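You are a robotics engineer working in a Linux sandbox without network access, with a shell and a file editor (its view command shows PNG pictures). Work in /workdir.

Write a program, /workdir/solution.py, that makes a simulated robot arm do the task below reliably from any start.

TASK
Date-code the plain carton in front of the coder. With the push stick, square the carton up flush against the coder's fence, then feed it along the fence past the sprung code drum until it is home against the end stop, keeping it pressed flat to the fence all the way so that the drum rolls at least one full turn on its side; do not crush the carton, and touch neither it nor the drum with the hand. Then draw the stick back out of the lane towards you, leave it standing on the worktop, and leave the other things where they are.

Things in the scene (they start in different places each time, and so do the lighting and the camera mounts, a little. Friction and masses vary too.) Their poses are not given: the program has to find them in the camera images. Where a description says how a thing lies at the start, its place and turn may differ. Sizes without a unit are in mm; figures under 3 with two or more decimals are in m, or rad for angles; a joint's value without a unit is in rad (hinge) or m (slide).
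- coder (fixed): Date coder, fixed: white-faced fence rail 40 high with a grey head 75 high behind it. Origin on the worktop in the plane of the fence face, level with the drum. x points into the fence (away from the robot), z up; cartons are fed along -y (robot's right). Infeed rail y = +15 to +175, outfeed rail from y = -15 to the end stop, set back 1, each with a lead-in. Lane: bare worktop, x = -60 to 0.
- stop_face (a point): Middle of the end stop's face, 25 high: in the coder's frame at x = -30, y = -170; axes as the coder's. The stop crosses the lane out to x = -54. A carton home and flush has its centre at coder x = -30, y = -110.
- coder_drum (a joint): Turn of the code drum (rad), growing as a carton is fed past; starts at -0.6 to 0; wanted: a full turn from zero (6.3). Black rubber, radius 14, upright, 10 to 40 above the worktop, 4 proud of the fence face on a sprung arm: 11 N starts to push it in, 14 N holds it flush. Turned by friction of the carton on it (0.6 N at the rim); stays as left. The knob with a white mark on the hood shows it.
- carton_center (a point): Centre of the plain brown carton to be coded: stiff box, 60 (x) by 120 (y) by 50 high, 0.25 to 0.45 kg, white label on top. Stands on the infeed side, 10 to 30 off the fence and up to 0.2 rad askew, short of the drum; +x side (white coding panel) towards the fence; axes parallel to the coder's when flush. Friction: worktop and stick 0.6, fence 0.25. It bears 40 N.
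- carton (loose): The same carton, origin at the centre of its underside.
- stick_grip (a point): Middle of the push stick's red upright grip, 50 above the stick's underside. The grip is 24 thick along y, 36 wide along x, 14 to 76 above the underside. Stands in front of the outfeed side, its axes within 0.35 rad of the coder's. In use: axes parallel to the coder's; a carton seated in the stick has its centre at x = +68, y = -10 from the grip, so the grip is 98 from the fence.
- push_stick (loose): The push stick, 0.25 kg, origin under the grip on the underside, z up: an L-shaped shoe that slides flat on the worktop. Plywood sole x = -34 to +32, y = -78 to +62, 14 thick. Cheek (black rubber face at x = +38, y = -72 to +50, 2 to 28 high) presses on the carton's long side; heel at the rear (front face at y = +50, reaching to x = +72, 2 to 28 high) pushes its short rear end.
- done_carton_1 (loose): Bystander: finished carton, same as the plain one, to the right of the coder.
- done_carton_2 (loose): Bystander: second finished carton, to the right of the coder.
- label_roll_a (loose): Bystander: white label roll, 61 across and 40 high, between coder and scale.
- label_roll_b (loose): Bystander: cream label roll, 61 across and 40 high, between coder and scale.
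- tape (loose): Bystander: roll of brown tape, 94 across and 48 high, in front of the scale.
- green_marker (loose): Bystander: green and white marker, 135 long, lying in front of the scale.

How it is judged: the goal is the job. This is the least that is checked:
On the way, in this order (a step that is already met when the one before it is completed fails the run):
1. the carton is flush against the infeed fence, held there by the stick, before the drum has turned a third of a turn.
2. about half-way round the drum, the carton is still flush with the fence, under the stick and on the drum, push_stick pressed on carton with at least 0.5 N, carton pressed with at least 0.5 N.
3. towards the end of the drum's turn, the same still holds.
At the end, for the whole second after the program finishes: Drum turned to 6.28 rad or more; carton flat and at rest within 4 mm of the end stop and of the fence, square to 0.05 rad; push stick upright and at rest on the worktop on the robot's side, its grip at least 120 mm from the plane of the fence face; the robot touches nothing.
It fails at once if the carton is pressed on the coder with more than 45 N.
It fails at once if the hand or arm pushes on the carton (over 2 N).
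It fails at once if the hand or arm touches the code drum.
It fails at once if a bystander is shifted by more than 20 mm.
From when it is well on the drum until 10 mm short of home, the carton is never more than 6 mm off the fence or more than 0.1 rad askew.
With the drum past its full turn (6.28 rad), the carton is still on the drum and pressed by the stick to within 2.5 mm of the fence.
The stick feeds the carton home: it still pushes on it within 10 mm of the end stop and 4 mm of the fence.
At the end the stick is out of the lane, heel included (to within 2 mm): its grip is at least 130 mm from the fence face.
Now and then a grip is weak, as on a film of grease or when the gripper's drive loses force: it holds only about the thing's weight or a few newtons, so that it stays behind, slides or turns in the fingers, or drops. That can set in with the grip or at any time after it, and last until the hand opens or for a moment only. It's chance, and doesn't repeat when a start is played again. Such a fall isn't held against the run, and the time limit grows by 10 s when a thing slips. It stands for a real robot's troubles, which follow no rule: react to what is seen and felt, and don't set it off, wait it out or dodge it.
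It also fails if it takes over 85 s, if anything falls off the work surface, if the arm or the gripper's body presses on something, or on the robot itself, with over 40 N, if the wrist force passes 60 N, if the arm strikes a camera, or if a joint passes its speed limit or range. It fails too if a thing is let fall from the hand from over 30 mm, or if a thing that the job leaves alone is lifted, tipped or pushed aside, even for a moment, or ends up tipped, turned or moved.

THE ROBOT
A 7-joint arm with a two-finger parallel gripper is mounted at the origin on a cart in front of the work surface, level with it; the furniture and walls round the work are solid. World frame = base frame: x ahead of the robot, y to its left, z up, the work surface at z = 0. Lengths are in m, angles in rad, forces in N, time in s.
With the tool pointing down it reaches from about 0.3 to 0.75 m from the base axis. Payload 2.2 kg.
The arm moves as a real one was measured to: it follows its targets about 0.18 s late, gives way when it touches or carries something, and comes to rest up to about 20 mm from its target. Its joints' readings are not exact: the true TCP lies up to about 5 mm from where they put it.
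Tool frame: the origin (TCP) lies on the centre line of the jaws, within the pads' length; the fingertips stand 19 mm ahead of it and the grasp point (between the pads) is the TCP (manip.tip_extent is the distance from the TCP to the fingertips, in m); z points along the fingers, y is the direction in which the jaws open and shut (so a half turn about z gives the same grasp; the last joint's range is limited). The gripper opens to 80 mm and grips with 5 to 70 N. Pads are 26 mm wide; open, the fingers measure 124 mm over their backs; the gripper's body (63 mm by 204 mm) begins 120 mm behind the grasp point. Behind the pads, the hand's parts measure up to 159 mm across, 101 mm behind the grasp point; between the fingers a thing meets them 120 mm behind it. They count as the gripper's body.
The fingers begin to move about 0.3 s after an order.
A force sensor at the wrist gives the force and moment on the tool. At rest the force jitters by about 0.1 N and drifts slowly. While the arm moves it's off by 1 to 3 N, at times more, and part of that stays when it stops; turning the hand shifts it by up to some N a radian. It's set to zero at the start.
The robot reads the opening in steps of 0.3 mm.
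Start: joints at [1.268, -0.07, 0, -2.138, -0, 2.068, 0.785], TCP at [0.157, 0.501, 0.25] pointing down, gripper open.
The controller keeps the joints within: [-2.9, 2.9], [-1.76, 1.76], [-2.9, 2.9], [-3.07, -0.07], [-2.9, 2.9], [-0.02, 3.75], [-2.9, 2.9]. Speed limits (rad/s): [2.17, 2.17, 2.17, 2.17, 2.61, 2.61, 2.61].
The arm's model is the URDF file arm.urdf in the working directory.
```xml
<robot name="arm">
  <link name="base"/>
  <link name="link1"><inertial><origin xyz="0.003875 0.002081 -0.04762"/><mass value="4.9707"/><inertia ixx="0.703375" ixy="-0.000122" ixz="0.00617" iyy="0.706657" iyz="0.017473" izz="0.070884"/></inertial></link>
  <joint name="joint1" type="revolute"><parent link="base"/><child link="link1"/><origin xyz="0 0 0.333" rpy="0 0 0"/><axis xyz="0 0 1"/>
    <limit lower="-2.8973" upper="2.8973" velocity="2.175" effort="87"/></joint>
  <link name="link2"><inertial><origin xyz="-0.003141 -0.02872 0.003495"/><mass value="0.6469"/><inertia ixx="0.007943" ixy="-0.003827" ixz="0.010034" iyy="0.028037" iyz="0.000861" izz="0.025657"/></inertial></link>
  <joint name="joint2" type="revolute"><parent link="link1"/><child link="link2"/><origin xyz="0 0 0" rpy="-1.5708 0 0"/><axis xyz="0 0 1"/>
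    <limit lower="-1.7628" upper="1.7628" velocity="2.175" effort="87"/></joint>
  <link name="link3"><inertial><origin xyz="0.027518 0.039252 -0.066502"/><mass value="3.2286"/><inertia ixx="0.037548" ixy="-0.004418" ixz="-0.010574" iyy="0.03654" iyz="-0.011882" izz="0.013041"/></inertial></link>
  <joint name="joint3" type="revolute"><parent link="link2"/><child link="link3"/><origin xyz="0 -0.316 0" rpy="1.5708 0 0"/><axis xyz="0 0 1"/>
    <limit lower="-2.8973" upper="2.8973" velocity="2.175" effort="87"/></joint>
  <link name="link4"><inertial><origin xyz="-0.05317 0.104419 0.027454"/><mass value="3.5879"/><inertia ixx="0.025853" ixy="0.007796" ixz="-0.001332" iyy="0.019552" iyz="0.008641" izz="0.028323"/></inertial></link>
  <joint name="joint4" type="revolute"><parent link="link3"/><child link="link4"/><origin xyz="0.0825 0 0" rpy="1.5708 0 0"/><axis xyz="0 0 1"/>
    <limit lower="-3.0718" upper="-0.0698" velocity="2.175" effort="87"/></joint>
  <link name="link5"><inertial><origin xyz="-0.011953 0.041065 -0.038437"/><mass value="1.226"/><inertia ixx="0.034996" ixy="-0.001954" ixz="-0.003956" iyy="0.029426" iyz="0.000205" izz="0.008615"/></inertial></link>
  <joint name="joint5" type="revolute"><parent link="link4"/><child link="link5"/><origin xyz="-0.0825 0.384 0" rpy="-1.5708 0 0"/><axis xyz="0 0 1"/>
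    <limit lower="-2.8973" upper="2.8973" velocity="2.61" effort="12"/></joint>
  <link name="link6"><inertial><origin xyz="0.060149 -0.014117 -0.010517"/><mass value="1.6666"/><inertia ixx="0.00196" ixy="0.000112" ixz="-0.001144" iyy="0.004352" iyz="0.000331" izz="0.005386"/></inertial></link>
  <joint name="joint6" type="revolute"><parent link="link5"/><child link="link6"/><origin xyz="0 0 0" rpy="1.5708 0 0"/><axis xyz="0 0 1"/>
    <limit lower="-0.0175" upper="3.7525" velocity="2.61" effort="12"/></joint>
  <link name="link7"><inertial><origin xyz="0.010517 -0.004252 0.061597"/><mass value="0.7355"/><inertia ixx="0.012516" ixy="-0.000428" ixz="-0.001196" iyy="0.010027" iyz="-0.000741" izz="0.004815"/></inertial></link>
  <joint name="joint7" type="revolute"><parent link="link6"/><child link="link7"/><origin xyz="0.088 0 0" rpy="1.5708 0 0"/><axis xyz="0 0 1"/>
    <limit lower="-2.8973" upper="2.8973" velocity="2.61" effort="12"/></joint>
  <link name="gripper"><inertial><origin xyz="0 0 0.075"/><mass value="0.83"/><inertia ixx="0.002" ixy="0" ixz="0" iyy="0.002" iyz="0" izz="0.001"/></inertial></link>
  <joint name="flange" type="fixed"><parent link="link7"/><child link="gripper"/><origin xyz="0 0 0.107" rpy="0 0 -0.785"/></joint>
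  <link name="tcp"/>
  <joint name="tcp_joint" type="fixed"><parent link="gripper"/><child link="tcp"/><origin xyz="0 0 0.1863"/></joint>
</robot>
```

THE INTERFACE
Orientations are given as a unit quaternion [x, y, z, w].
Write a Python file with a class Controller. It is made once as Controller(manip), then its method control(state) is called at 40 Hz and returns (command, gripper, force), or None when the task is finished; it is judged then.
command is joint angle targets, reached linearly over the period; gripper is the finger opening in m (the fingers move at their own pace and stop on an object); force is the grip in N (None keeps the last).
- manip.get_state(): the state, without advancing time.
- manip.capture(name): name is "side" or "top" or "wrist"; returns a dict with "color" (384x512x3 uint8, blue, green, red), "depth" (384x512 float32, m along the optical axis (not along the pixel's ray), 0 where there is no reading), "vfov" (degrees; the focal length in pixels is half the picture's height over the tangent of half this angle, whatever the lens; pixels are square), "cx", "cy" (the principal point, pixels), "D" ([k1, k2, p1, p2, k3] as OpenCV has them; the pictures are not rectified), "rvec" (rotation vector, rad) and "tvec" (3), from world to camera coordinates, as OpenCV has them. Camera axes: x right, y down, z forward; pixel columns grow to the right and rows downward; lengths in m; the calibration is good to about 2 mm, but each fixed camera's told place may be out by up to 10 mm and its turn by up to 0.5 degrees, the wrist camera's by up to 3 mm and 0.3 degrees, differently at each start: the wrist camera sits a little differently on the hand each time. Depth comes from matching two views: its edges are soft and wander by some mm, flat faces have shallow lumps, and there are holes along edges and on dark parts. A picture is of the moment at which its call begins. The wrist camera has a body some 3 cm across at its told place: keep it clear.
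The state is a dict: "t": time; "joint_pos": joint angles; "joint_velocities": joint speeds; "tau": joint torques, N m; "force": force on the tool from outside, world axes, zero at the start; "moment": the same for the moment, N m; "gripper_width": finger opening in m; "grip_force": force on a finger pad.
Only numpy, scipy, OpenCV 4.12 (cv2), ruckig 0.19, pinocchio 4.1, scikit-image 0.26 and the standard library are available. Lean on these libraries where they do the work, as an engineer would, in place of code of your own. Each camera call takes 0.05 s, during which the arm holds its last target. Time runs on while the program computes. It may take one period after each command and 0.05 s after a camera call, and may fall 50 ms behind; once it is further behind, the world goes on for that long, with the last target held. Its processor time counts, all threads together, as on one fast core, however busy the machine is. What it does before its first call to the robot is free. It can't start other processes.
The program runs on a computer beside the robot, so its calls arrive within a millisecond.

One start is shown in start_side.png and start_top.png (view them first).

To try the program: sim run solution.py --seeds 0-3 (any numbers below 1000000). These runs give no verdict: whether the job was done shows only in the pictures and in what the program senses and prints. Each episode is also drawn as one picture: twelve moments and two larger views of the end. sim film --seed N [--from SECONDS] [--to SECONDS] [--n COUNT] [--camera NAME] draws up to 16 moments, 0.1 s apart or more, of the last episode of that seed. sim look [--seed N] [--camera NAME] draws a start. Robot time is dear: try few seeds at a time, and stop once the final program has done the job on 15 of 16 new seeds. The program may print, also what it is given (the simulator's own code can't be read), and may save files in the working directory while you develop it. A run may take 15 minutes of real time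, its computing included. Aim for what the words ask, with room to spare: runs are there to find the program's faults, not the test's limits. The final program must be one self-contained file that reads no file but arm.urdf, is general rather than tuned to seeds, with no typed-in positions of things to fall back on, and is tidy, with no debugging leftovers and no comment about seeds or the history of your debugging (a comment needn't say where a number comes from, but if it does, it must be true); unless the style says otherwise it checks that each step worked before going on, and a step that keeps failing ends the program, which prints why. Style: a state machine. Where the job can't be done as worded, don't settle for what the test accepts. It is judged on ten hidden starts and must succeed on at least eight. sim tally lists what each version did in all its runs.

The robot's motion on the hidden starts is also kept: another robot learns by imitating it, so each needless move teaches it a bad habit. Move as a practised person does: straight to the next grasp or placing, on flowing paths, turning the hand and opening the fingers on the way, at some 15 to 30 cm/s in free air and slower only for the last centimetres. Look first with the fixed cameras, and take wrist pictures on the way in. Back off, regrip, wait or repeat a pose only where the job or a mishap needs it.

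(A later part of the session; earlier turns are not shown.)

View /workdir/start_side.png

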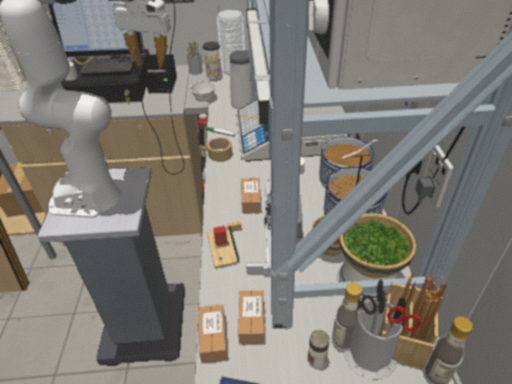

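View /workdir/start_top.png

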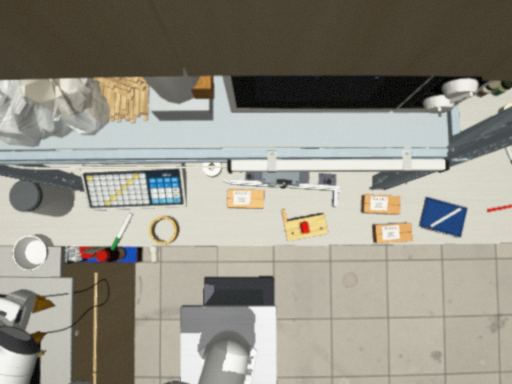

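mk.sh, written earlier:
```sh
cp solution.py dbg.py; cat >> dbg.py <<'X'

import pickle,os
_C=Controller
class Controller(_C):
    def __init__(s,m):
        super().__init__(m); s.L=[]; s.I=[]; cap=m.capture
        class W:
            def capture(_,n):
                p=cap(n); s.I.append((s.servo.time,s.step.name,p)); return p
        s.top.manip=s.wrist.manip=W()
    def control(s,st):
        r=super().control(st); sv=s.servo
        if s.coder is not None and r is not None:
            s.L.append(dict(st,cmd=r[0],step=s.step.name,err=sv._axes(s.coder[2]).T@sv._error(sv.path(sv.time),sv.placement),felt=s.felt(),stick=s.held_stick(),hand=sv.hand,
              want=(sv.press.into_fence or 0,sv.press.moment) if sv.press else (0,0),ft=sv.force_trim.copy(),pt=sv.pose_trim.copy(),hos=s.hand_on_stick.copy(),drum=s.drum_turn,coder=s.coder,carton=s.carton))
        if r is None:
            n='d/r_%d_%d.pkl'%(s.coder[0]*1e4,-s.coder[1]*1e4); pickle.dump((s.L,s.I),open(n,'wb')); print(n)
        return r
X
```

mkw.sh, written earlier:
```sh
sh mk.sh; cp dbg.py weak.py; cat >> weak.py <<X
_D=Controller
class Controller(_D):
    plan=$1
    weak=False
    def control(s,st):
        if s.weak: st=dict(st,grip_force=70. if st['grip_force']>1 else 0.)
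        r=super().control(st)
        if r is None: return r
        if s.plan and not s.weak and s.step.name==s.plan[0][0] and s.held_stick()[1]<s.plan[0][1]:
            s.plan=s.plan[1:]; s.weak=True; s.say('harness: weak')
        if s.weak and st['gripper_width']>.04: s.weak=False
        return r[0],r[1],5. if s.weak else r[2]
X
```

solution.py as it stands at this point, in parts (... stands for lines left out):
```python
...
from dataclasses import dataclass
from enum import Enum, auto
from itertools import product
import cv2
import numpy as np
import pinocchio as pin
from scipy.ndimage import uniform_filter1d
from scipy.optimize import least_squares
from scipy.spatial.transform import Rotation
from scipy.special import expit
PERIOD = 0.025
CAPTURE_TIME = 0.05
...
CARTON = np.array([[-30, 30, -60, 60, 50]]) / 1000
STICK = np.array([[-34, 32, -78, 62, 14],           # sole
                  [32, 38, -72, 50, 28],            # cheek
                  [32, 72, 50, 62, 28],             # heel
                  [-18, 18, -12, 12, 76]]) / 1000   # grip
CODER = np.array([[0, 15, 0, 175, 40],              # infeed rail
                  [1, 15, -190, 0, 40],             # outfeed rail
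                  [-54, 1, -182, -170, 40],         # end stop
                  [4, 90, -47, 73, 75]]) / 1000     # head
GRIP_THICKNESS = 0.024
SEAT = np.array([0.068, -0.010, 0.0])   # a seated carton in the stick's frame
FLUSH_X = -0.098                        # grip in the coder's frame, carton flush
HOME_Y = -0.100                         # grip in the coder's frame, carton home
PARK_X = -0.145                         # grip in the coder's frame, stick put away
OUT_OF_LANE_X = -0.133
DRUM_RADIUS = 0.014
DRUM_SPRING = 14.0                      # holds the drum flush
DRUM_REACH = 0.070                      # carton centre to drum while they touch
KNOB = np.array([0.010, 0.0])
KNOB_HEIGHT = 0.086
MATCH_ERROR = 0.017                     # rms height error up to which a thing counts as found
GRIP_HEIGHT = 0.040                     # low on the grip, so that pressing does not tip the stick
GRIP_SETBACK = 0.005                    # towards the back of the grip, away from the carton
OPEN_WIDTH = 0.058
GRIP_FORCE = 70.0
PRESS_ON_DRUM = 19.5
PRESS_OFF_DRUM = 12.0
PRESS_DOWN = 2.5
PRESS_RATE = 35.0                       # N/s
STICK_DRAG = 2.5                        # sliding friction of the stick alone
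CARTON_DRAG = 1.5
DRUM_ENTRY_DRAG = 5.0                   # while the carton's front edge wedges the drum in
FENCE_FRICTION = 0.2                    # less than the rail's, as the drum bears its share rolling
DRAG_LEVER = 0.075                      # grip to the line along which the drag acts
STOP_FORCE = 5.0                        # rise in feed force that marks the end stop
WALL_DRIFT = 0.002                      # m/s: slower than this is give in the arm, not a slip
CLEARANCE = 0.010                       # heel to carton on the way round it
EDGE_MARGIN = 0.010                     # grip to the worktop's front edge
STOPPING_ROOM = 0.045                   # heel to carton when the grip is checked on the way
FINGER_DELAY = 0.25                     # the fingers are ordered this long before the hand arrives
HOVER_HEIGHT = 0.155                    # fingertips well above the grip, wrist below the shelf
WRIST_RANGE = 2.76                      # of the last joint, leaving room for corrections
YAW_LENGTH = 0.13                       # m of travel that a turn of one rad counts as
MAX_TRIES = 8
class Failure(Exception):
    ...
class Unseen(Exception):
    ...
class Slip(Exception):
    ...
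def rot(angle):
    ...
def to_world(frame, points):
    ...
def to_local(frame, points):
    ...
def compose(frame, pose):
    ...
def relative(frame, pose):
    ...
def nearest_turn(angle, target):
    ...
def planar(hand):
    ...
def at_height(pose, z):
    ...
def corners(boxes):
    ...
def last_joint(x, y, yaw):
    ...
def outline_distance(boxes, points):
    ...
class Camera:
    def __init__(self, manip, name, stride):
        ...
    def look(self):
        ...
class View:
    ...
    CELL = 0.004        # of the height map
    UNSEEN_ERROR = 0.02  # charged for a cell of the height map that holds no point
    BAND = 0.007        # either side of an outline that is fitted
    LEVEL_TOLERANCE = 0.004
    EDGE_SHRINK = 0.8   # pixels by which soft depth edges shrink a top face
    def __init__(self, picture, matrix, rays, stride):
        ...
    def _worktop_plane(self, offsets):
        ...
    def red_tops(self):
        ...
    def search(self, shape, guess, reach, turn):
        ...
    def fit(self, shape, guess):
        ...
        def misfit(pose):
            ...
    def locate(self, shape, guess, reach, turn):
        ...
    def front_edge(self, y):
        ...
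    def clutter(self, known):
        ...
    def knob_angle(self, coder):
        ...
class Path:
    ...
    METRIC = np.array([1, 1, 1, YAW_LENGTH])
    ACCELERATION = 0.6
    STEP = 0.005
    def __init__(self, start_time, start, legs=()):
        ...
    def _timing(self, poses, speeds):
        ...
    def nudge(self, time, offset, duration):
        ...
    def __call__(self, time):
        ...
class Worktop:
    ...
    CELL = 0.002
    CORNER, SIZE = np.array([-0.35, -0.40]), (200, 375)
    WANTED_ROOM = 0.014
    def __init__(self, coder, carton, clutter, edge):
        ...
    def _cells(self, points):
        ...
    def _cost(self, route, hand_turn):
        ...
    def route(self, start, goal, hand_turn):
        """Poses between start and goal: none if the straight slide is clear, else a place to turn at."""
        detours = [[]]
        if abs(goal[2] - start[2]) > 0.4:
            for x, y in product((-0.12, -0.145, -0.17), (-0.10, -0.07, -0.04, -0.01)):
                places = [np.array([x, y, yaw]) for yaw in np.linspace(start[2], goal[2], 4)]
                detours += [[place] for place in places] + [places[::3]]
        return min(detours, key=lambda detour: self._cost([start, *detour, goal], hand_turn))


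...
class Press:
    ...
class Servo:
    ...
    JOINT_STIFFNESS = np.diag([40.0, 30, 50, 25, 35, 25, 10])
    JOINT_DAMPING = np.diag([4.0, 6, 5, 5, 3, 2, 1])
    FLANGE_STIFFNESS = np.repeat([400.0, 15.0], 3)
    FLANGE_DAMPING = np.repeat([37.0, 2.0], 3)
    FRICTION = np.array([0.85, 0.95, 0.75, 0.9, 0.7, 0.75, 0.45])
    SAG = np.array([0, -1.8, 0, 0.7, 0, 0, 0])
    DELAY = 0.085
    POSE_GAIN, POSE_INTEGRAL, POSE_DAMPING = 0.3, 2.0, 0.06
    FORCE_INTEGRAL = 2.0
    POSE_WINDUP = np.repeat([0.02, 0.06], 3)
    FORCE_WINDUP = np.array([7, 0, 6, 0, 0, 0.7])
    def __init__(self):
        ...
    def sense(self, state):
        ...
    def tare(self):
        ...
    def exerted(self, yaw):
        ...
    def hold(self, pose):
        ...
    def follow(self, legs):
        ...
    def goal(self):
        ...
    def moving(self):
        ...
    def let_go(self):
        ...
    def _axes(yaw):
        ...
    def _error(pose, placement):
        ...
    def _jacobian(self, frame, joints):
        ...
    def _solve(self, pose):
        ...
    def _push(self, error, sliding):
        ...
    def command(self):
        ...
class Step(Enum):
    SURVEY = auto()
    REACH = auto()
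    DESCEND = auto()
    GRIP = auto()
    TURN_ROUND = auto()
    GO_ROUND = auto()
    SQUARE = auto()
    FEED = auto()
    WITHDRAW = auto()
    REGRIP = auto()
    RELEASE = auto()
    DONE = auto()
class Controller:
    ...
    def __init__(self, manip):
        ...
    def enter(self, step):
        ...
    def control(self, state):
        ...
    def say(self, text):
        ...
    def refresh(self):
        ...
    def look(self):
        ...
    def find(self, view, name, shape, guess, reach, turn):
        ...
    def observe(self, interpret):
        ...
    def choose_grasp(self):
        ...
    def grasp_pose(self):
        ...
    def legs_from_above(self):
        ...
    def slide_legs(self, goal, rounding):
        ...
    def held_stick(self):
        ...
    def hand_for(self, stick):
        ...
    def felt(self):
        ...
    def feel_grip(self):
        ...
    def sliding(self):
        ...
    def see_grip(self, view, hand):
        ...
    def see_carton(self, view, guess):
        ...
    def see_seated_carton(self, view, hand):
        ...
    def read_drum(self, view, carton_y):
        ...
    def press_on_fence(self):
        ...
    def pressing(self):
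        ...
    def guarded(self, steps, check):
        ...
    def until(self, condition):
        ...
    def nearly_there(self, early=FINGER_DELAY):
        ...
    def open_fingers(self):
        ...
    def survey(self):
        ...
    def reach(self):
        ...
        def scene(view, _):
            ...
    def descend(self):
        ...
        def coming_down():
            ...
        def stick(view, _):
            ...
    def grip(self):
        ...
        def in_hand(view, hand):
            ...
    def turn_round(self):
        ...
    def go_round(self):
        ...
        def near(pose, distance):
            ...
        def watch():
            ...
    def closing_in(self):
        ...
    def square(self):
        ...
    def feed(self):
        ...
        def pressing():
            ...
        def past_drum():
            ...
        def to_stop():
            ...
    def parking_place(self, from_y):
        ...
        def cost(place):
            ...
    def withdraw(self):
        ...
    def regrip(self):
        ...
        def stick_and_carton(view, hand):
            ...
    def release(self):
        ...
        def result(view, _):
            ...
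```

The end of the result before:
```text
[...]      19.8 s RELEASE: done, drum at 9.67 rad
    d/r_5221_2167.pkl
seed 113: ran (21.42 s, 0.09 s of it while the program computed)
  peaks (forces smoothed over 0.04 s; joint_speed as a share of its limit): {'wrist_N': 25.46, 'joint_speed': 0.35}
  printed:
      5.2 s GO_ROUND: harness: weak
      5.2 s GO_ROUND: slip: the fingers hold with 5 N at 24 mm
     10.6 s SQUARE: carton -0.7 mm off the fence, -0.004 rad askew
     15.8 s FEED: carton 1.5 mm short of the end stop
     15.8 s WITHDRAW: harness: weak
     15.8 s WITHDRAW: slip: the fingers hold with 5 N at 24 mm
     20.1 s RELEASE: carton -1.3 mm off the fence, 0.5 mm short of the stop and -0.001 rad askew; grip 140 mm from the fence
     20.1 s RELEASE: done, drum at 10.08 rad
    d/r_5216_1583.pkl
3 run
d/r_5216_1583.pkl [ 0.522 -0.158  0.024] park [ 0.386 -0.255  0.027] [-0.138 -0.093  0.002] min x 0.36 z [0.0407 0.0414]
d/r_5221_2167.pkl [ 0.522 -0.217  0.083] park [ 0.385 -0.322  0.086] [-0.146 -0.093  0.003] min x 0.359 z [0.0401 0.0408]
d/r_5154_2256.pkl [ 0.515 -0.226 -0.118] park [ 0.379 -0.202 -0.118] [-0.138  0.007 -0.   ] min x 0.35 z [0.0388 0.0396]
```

```bash
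cd /workdir; for s in $(seq 200 263); do sim look --seed $s --camera top | tail -1; done > d/looks.txt; python3 - <<'E'
import cv2,re,numpy as np
I=[]
for i,l in enumerate(open('d/looks.txt')):
    im=cv2.imread(re.search(r'/\S+png',l).group());k=im.shape[1]/512
    im=cv2.resize(im[int(155*k):int(255*k),int(200*k):int(400*k)],(240,120));cv2.putText(im,str(i+200),(3,115),0,.5,(0,0,255),2);I.append(im)
cv2.imwrite('d/a.png',np.vstack([np.hstack(I[i:i+8]) for i in range(0,64,8)]))
E
```

View /workdir/d/a.png

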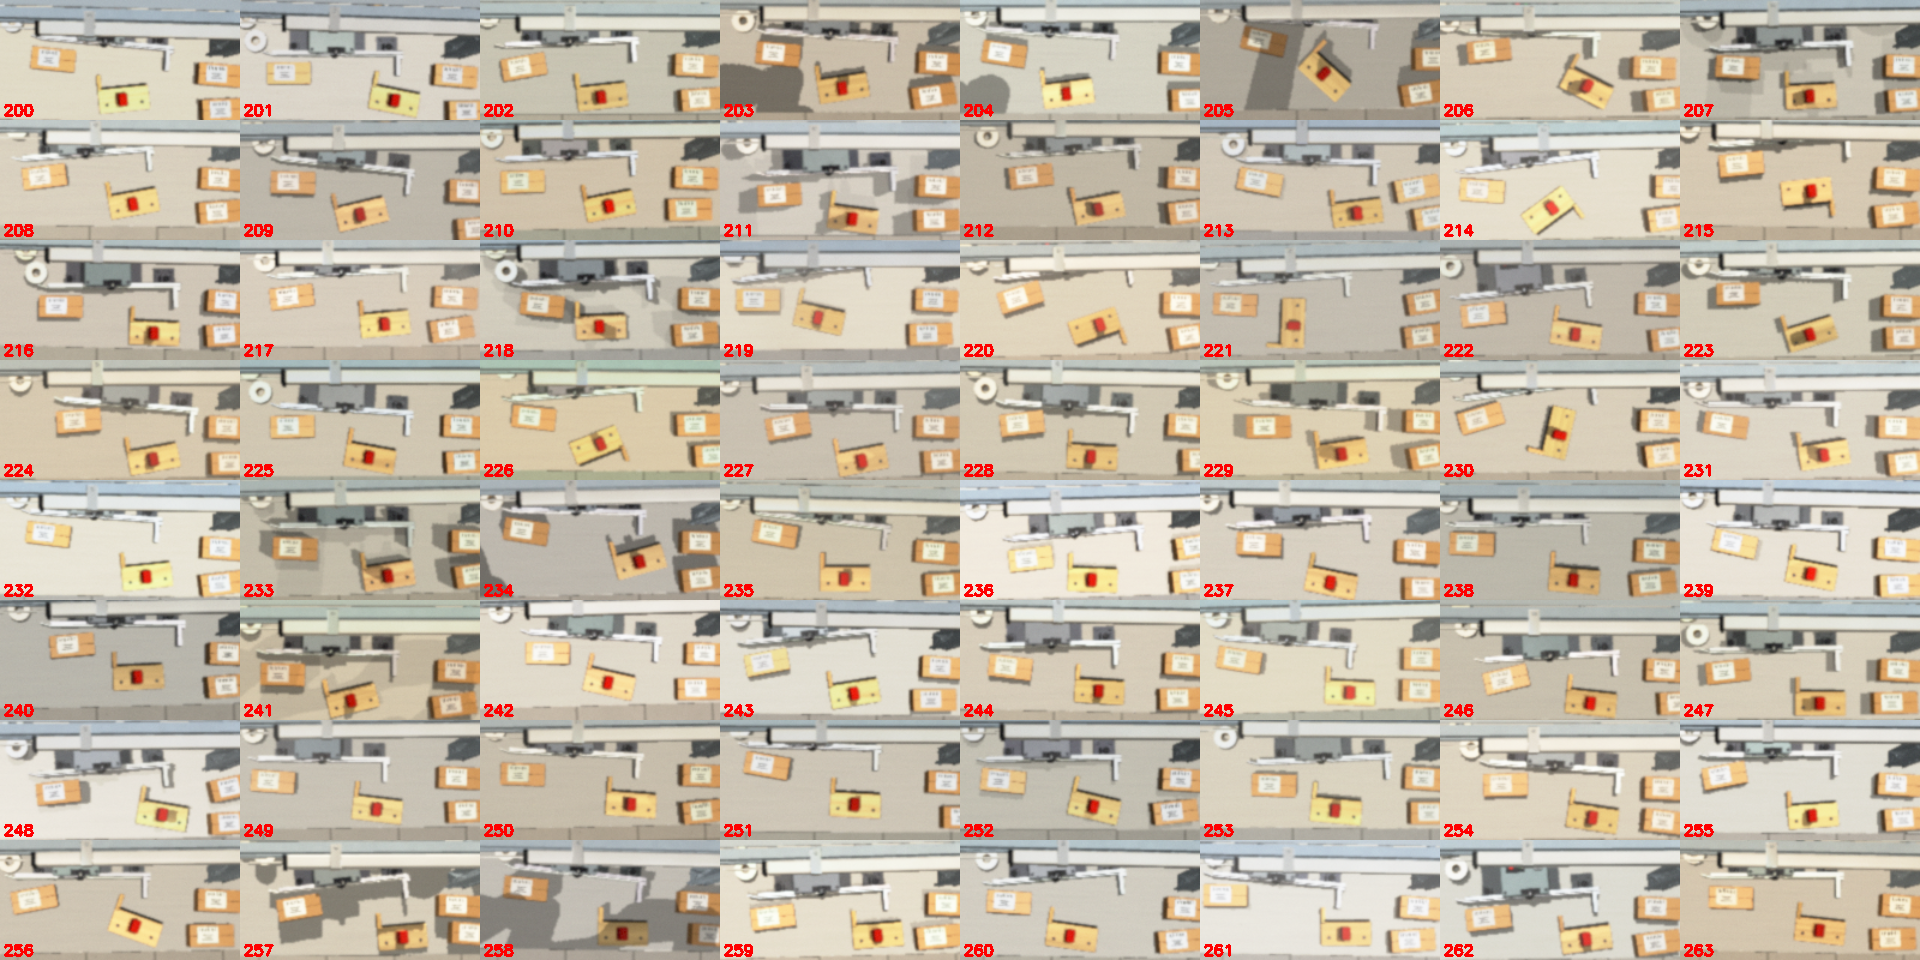

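```bash
cd /workdir; python3 - <<'E'
s=open('/workdir/solution.py').read()
a=s.index("        if abs(goal[2] - start[2]) > 0.4:");b=s.index("        return min(detours")
s=s[:a]+"""        for x, y in product((-0.12, -0.145, -0.17), (-0.10, -0.07, -0.04, -0.01)):
            places = [np.array([x, y, yaw]) for yaw in np.linspace(start[2], goal[2], 4)]
            detours += [[place] for place in places] + [places[::3]]
"""+s[b:]
open('/workdir/solution.py','w').write(s)
E
md5sum solution.py; sim run solution.py --seeds 205,214,218,219,220,221,230,236 | grep -v drawn
```

```text
fa4f95a73af60cf5335bab4a370e7d8c  solution.py
seed 205: ran (17.99 s, 0.12 s of it while the program computed)
  peaks (forces smoothed over 0.04 s; joint_speed as a share of its limit): {'wrist_N': 26.38, 'joint_speed': 0.52}
  printed:
      9.2 s SQUARE: carton -0.6 mm off the fence, -0.003 rad askew
     14.1 s FEED: carton 0.7 mm short of the end stop
     16.7 s RELEASE: carton -0.9 mm off the fence, -0.1 mm short of the stop and -0.004 rad askew; grip 146 mm from the fence
     16.7 s RELEASE: done, drum at 10.06 rad
seed 214: ran (24.77 s, 0.12 s of it while the program computed)
  peaks (forces smoothed over 0.04 s; joint_speed as a share of its limit): {'wrist_N': 25.42, 'joint_speed': 0.75}
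  printed:
     15.8 s SQUARE: carton -0.6 mm off the fence, -0.001 rad askew
     20.9 s FEED: carton 0.4 mm short of the end stop
     23.5 s RELEASE: carton -1.2 mm off the fence, 0.4 mm short of the stop and -0.002 rad askew; grip 146 mm from the fence
     23.5 s RELEASE: done, drum at 9.90 rad
seed 218: ran (17.57 s, 0.12 s of it while the program computed)
  peaks (forces smoothed over 0.04 s; joint_speed as a share of its limit): {'wrist_N': 26.17, 'joint_speed': 0.34}
  printed:
      8.8 s SQUARE: carton -0.6 mm off the fence, -0.004 rad askew
     13.7 s FEED: carton 1.2 mm short of the end stop
     16.3 s RELEASE: carton -0.8 mm off the fence, -0.2 mm short of the stop and -0.007 rad askew; grip 147 mm from the fence
     16.3 s RELEASE: done, drum at 9.58 rad
seed 219: ran (17.89 s, 0.12 s of it while the program computed)
  peaks (forces smoothed over 0.04 s; joint_speed as a share of its limit): {'wrist_N': 24.75, 'joint_speed': 0.47}
  printed:
      8.7 s SQUARE: carton -0.4 mm off the fence, 0.003 rad askew
     13.9 s FEED: carton 1.0 mm short of the end stop
     16.6 s RELEASE: carton -0.6 mm off the fence, -0.1 mm short of the stop and 0.003 rad askew; grip 146 mm from the fence
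     16.6 s RELEASE: done, drum at 9.81 rad
seed 220: ran (25.47 s, 0.09 s of it while the program computed)
  peaks (forces smoothed over 0.04 s; joint_speed as a share of its limit): {'wrist_N': 25.42, 'joint_speed': 0.75}
  printed:
     16.4 s SQUARE: carton -0.2 mm off the fence, -0.000 rad askew
     21.5 s FEED: carton 0.6 mm short of the end stop
     24.2 s RELEASE: carton -1.1 mm off the fence, -0.5 mm short of the stop and -0.002 rad askew; grip 146 mm from the fence
     24.2 s RELEASE: done, drum at 10.03 rad
seed 221: ran (18.9 s, 0.1 s of it while the program computed)
  peaks (forces smoothed over 0.04 s; joint_speed as a share of its limit): {'wrist_N': 25.84, 'joint_speed': 0.77}
  printed:
      9.7 s SQUARE: carton -0.8 mm off the fence, -0.004 rad askew
     14.9 s FEED: carton 0.9 mm short of the end stop
     17.6 s RELEASE: carton -1.0 mm off the fence, -0.3 mm short of the stop and -0.005 rad askew; grip 148 mm from the fence
     17.6 s RELEASE: done, drum at 9.92 rad
seed 230: ran (18.89 s, 0.09 s of it while the program computed)
  peaks (forces smoothed over 0.04 s; joint_speed as a share of its limit): {'wrist_N': 25.3, 'joint_speed': 0.64}
  printed:
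      9.6 s SQUARE: carton -0.6 mm off the fence, -0.001 rad askew
     15.0 s FEED: carton 1.1 mm short of the end stop
     17.6 s RELEASE: carton -1.5 mm off the fence, -0.4 mm short of the stop and 0.002 rad askew; grip 147 mm from the fence
     17.6 s RELEASE: done, drum at 10.08 rad
seed 236: ran (17.7 s, 0.1 s of it while the program computed)
  peaks (forces smoothed over 0.04 s; joint_speed as a share of its limit): {'wrist_N': 25.17, 'joint_speed': 0.44}
  printed:
      8.8 s SQUARE: carton -0.5 mm off the fence, -0.002 rad askew
     13.8 s FEED: carton 1.2 mm short of the end stop
     16.4 s RELEASE: carton -0.9 mm off the fence, 0.1 mm short of the stop and -0.008 rad askew; grip 138 mm from the fence
     16.4 s RELEASE: done, drum at 9.62 rad
8 run
```

```bash
cd /workdir; sim run solution.py --seeds 300-307 | grep -v drawn; S="205 214 218 219 220 221 230 236 300 301 302 303 304 305 306 307"; for s in $S; do echo $s $(sim look --seed $s --camera top | tail -1); done > d/looks.txt; python3 - <<'E'
import cv2,re,glob,numpy as np
I=[]
for l in open('d/looks.txt'):
    s=int(l.split()[0]);a=cv2.resize(cv2.imread(re.search(r'/\S+png',l).group()),(600,450));f=cv2.imread(glob.glob(f'pics/film_*_{s}.png')[-1]);b=f[675:,600:];w=f[675:,:600]
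    r=np.hstack([np.vstack([a[180:300,70:550],b[180:300,70:550]]),cv2.resize(w[:300],(480,240))]);cv2.putText(r,str(s),(3,18),0,.6,(0,0,255),2);I.append(r)
cv2.imwrite('d/a.png',np.vstack([np.hstack(I[i:i+2]) for i in range(0,16,2)]))
E
sim film --seed 221 --from 5 --to 9.5 --n 12 --camera wrist; sim tally
```

View /workdir/d/a.png

```text
seed 300: ran (19.27 s, 0.12 s of it while the program computed)
  peaks (forces smoothed over 0.04 s; joint_speed as a share of its limit): {'wrist_N': 25.66, 'joint_speed': 0.33}
  printed:
      5.3 s GO_ROUND: slip: the fingers hold with 52 N at 22 mm
     10.3 s SQUARE: carton -0.6 mm off the fence, -0.004 rad askew
     15.4 s FEED: carton 0.9 mm short of the end stop
     18.0 s RELEASE: carton -1.3 mm off the fence, -0.3 mm short of the stop and 0.001 rad askew; grip 147 mm from the fence
     18.0 s RELEASE: done, drum at 9.78 rad
seed 301: ran (17.94 s, 0.12 s of it while the program computed)
  peaks (forces smoothed over 0.04 s; joint_speed as a share of its limit): {'wrist_N': 25.06, 'joint_speed': 0.36}
  printed:
      8.8 s SQUARE: carton -0.2 mm off the fence, 0.001 rad askew
     14.0 s FEED: carton 1.0 mm short of the end stop
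     16.6 s RELEASE: carton -1.0 mm off the fence, -0.6 mm short of the stop and -0.007 rad askew; grip 146 mm from the fence
     16.6 s RELEASE: done, drum at 9.63 rad
seed 302: ran (17.48 s, 0.11 s of it while the program computed)
  peaks (forces smoothed over 0.04 s; joint_speed as a share of its limit): {'wrist_N': 26.3, 'joint_speed': 0.33}
  printed:
      8.7 s SQUARE: carton -0.5 mm off the fence, -0.006 rad askew
     13.6 s FEED: carton 1.2 mm short of the end stop
     16.2 s RELEASE: carton -1.0 mm off the fence, -0.1 mm short of the stop and -0.002 rad askew; grip 149 mm from the fence
     16.2 s RELEASE: done, drum at 9.95 rad
seed 303: ran (17.26 s, 0.11 s of it while the program computed)
  peaks (forces smoothed over 0.04 s; joint_speed as a share of its limit): {'wrist_N': 26.09, 'joint_speed': 0.33}
  printed:
      8.6 s SQUARE: carton -0.5 mm off the fence, -0.004 rad askew
     13.4 s FEED: carton 0.9 mm short of the end stop
     16.0 s RELEASE: carton -0.6 mm off the fence, 0.1 mm short of the stop and -0.001 rad askew; grip 139 mm from the fence
     16.0 s RELEASE: done, drum at 9.66 rad
seed 304: ran (18.67 s, 0.09 s of it while the program computed)
  peaks (forces smoothed over 0.04 s; joint_speed as a share of its limit): {'wrist_N': 24.62, 'joint_speed': 0.34}
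  printed:
      9.5 s SQUARE: carton -0.5 mm off the fence, -0.003 rad askew
     14.7 s FEED: carton 1.4 mm short of the end stop
     17.4 s RELEASE: carton -0.8 mm off the fence, -0.8 mm short of the stop and -0.000 rad askew; grip 147 mm from the fence
     17.4 s RELEASE: done, drum at 9.93 rad
seed 305: ran (17.73 s, 0.11 s of it while the program computed)
  peaks (forces smoothed over 0.04 s; joint_speed as a share of its limit): {'wrist_N': 25.13, 'joint_speed': 0.42}
  printed:
      8.8 s SQUARE: carton -0.8 mm off the fence, -0.002 rad askew
     13.9 s FEED: carton 0.9 mm short of the end stop
     16.4 s RELEASE: carton -1.0 mm off the fence, 0.3 mm short of the stop and -0.001 rad askew; grip 139 mm from the fence
     16.4 s RELEASE: done, drum at 9.92 rad
seed 306: ran (17.84 s, 0.12 s of it while the program computed)
  peaks (forces smoothed over 0.04 s; joint_speed as a share of its limit): {'wrist_N': 24.62, 'joint_speed': 0.34}
  printed:
      8.7 s SQUARE: carton -0.6 mm off the fence, -0.005 rad askew
     13.9 s FEED: carton 1.5 mm short of the end stop
     16.5 s RELEASE: carton -1.2 mm off the fence, -0.3 mm short of the stop and -0.003 rad askew; grip 147 mm from the fence
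     16.5 s RELEASE: done, drum at 9.67 rad
seed 307: ran (17.92 s, 0.12 s of it while the program computed)
  peaks (forces smoothed over 0.04 s; joint_speed as a share of its limit): {'wrist_N': 25.32, 'joint_speed': 0.35}
  printed:
      9.1 s SQUARE: carton -0.7 mm off the fence, -0.005 rad askew
     14.0 s FEED: carton 0.3 mm short of the end stop
     16.6 s RELEASE: carton -0.9 mm off the fence, -0.0 mm short of the stop and -0.006 rad askew; grip 147 mm from the fence
     16.6 s RELEASE: done, drum at 9.65 rad
8 run
picture: /workdir/pics/part_0_221.png
version 1, probe.py: 4 runs, on seeds 0-3; peak wrist force 0 N, highest fall 0 mm, largest shift of a thing to be left alone 0 mm
version 2, probe2.py: 1 runs, on seeds 0; peak wrist force 3 N, highest fall 0 mm, largest shift of a thing to be left alone 0 mm
version 3, dbg.py: 1 runs, on seeds 0; peak wrist force 28 N, highest fall 0 mm, largest shift of a thing to be left alone 0 mm
version 4, dbg.py: 3 runs, on seeds 1-3; peak wrist force 32 N, highest fall 0 mm, largest shift of a thing to be left alone 0 mm
version 5, weak.py: 1 runs, on seeds 1; peak wrist force 32 N, highest fall 0 mm, largest shift of a thing to be left alone 0 mm
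version 6, weak.py: 2 runs, on seeds 4-5; peak wrist force 2 N, highest fall 0 mm, largest shift of a thing to be left alone 0 mm
version 7, dbg.py: 3 runs, on seeds 4-5,10; peak wrist force 26 N, highest fall 0 mm, largest shift of a thing to be left alone 0 mm
version 8, weak.py: 1 runs, on seeds 11; peak wrist force 25 N, highest fall 0 mm, largest shift of a thing to be left alone 0 mm
version 9, solution.py: 16 runs, on seeds 100-115; peak wrist force 27 N, highest fall 0 mm, largest shift of a thing to be left alone 0 mm
version 10, weak.py: 3 runs, on seeds 11,14,113; peak wrist force 26 N, highest fall 0 mm, largest shift of a thing to be left alone 0 mm
version 11, solution.py as it stands: 16 runs, on seeds 205,214,218-221,230,236,300-307; peak wrist force 26 N, highest fall 0 mm, largest shift of a thing to be left alone 0 mm
```

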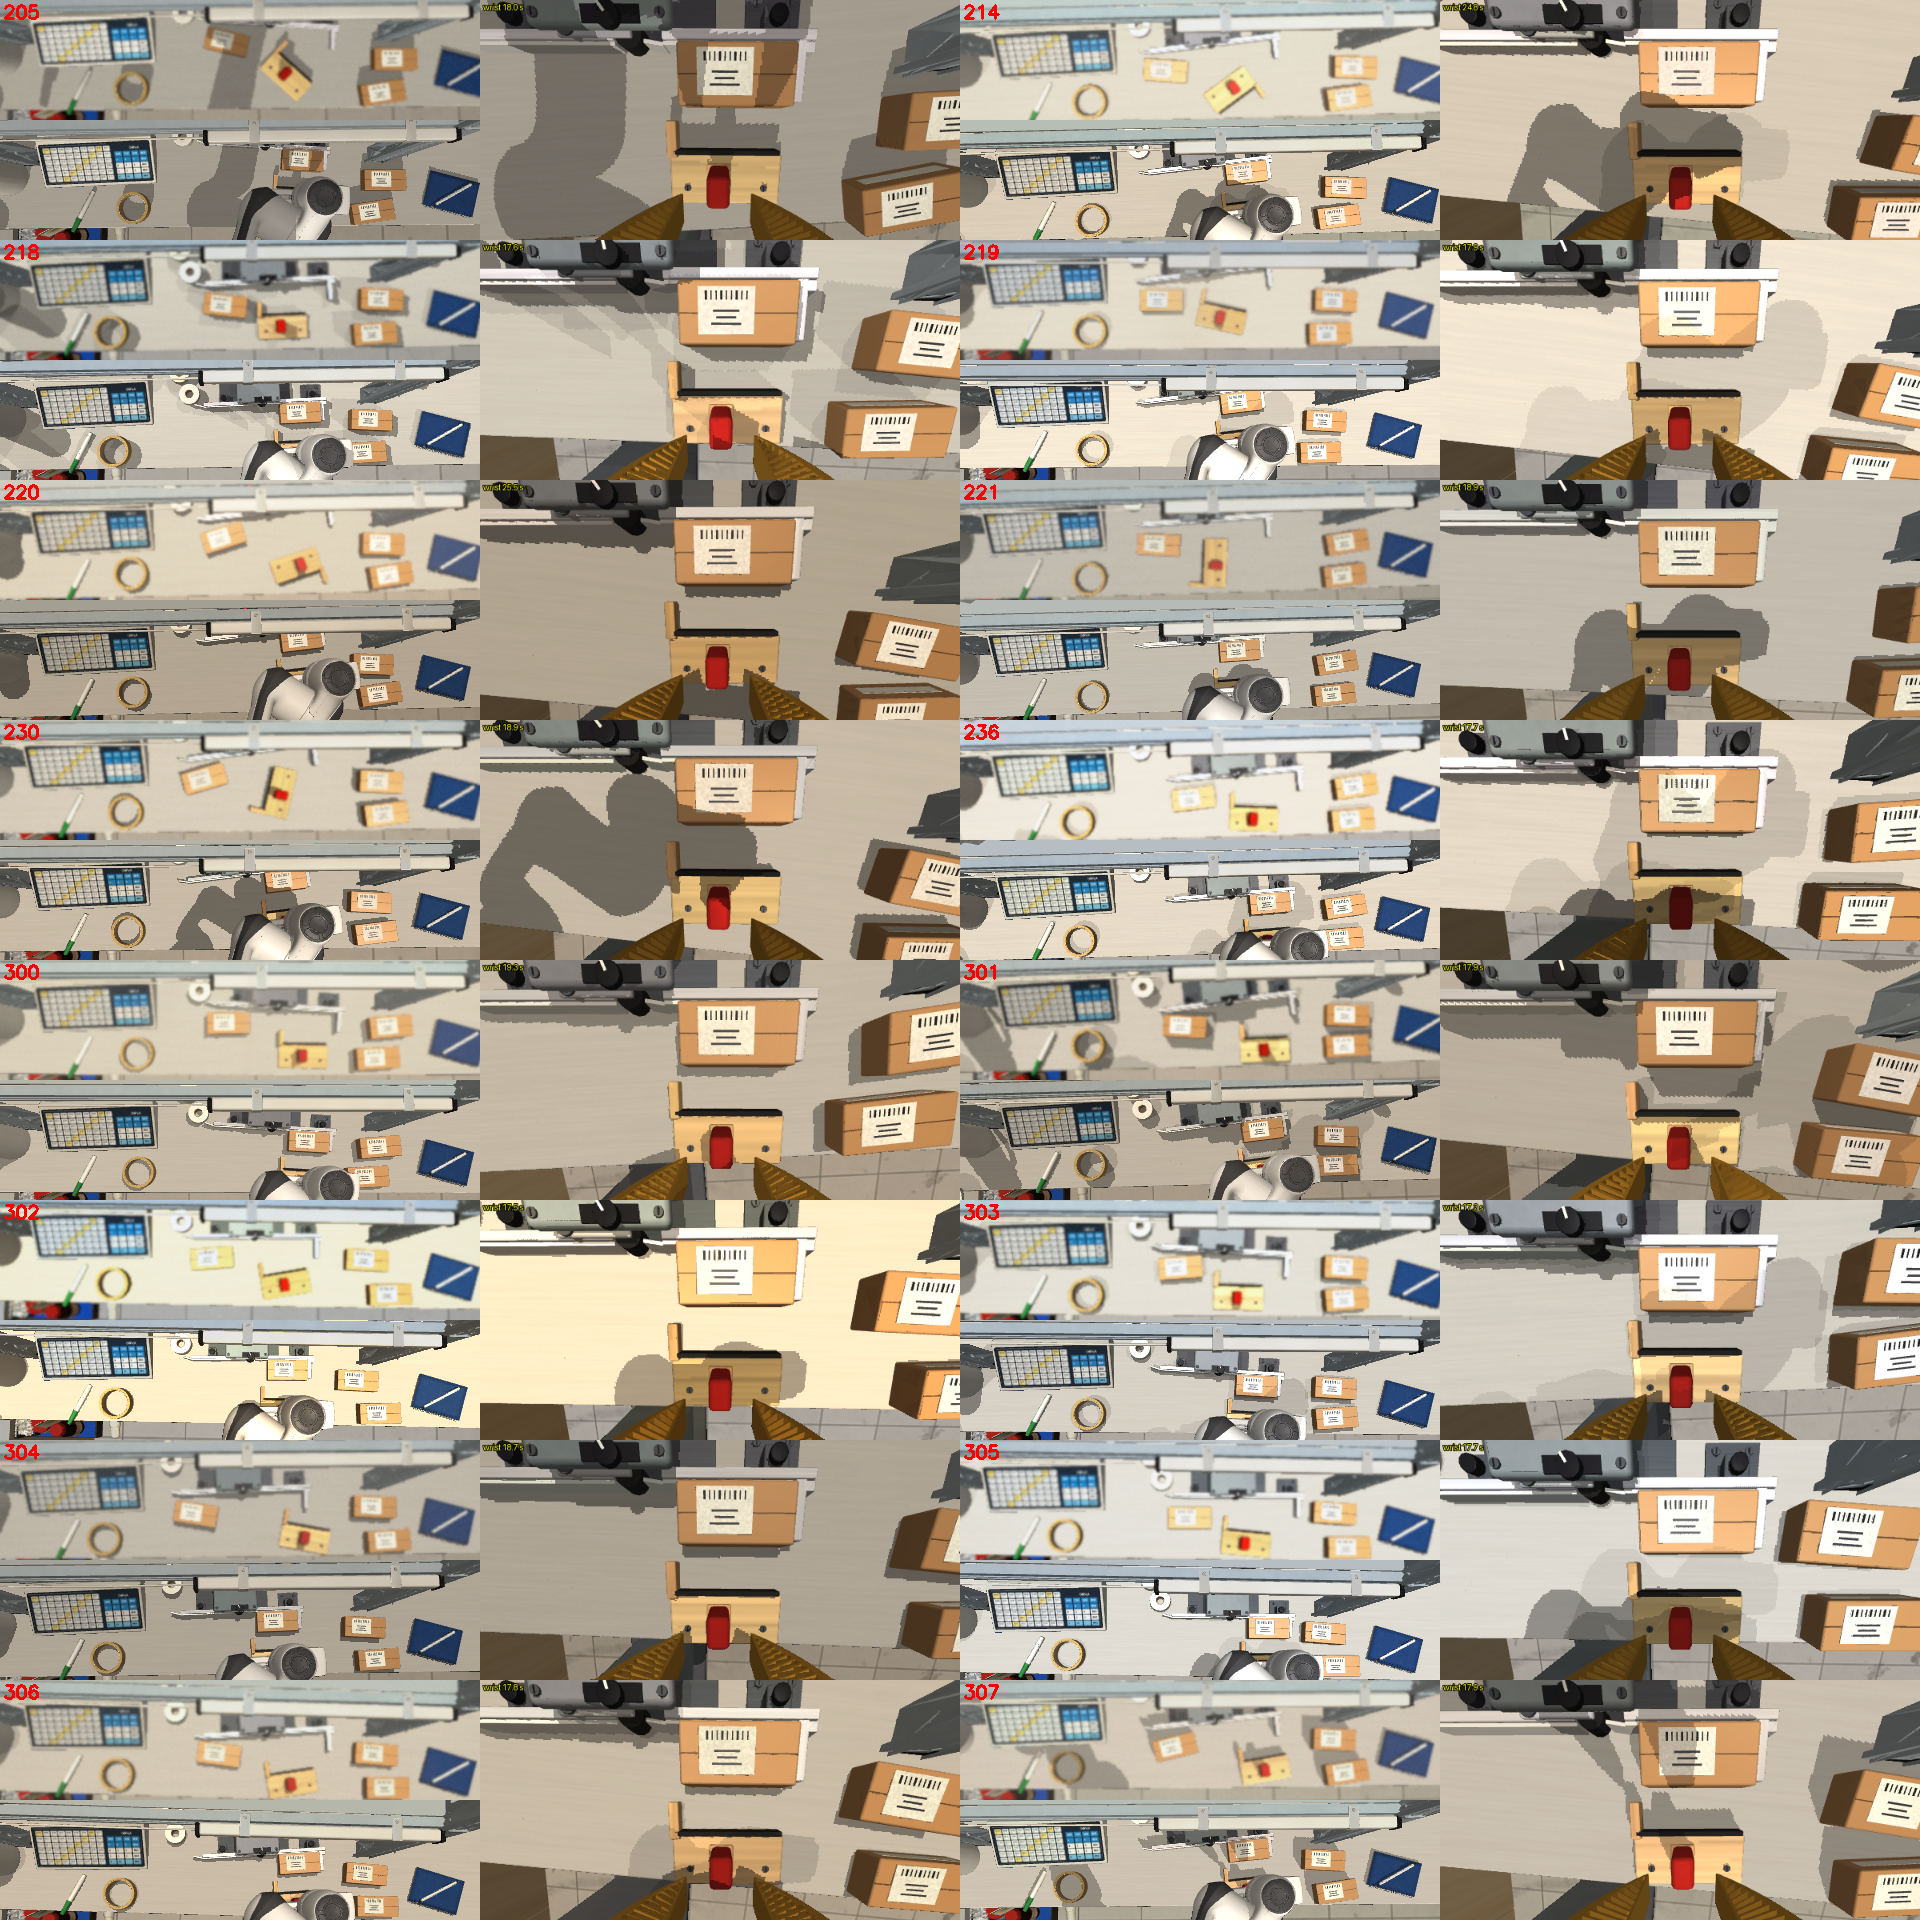

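```bash
cd /workdir; rm -rf d __pycache__ probe.py probe2.py u.py v.py v2.py id.py id2.py off.py tp.py ts.py tb.py tc.py tt.py tk.py sw.py pl.py dbg.py weak.py mk.sh mkw.sh; md5sum solution.py; grep -n -i -E 'seed|debug|pickle|open\(' solution.py; ls
```

```text
fa4f95a73af60cf5335bab4a370e7d8c  solution.py
arm.urdf
pics
solution.py
start_side.png
start_top.png
```

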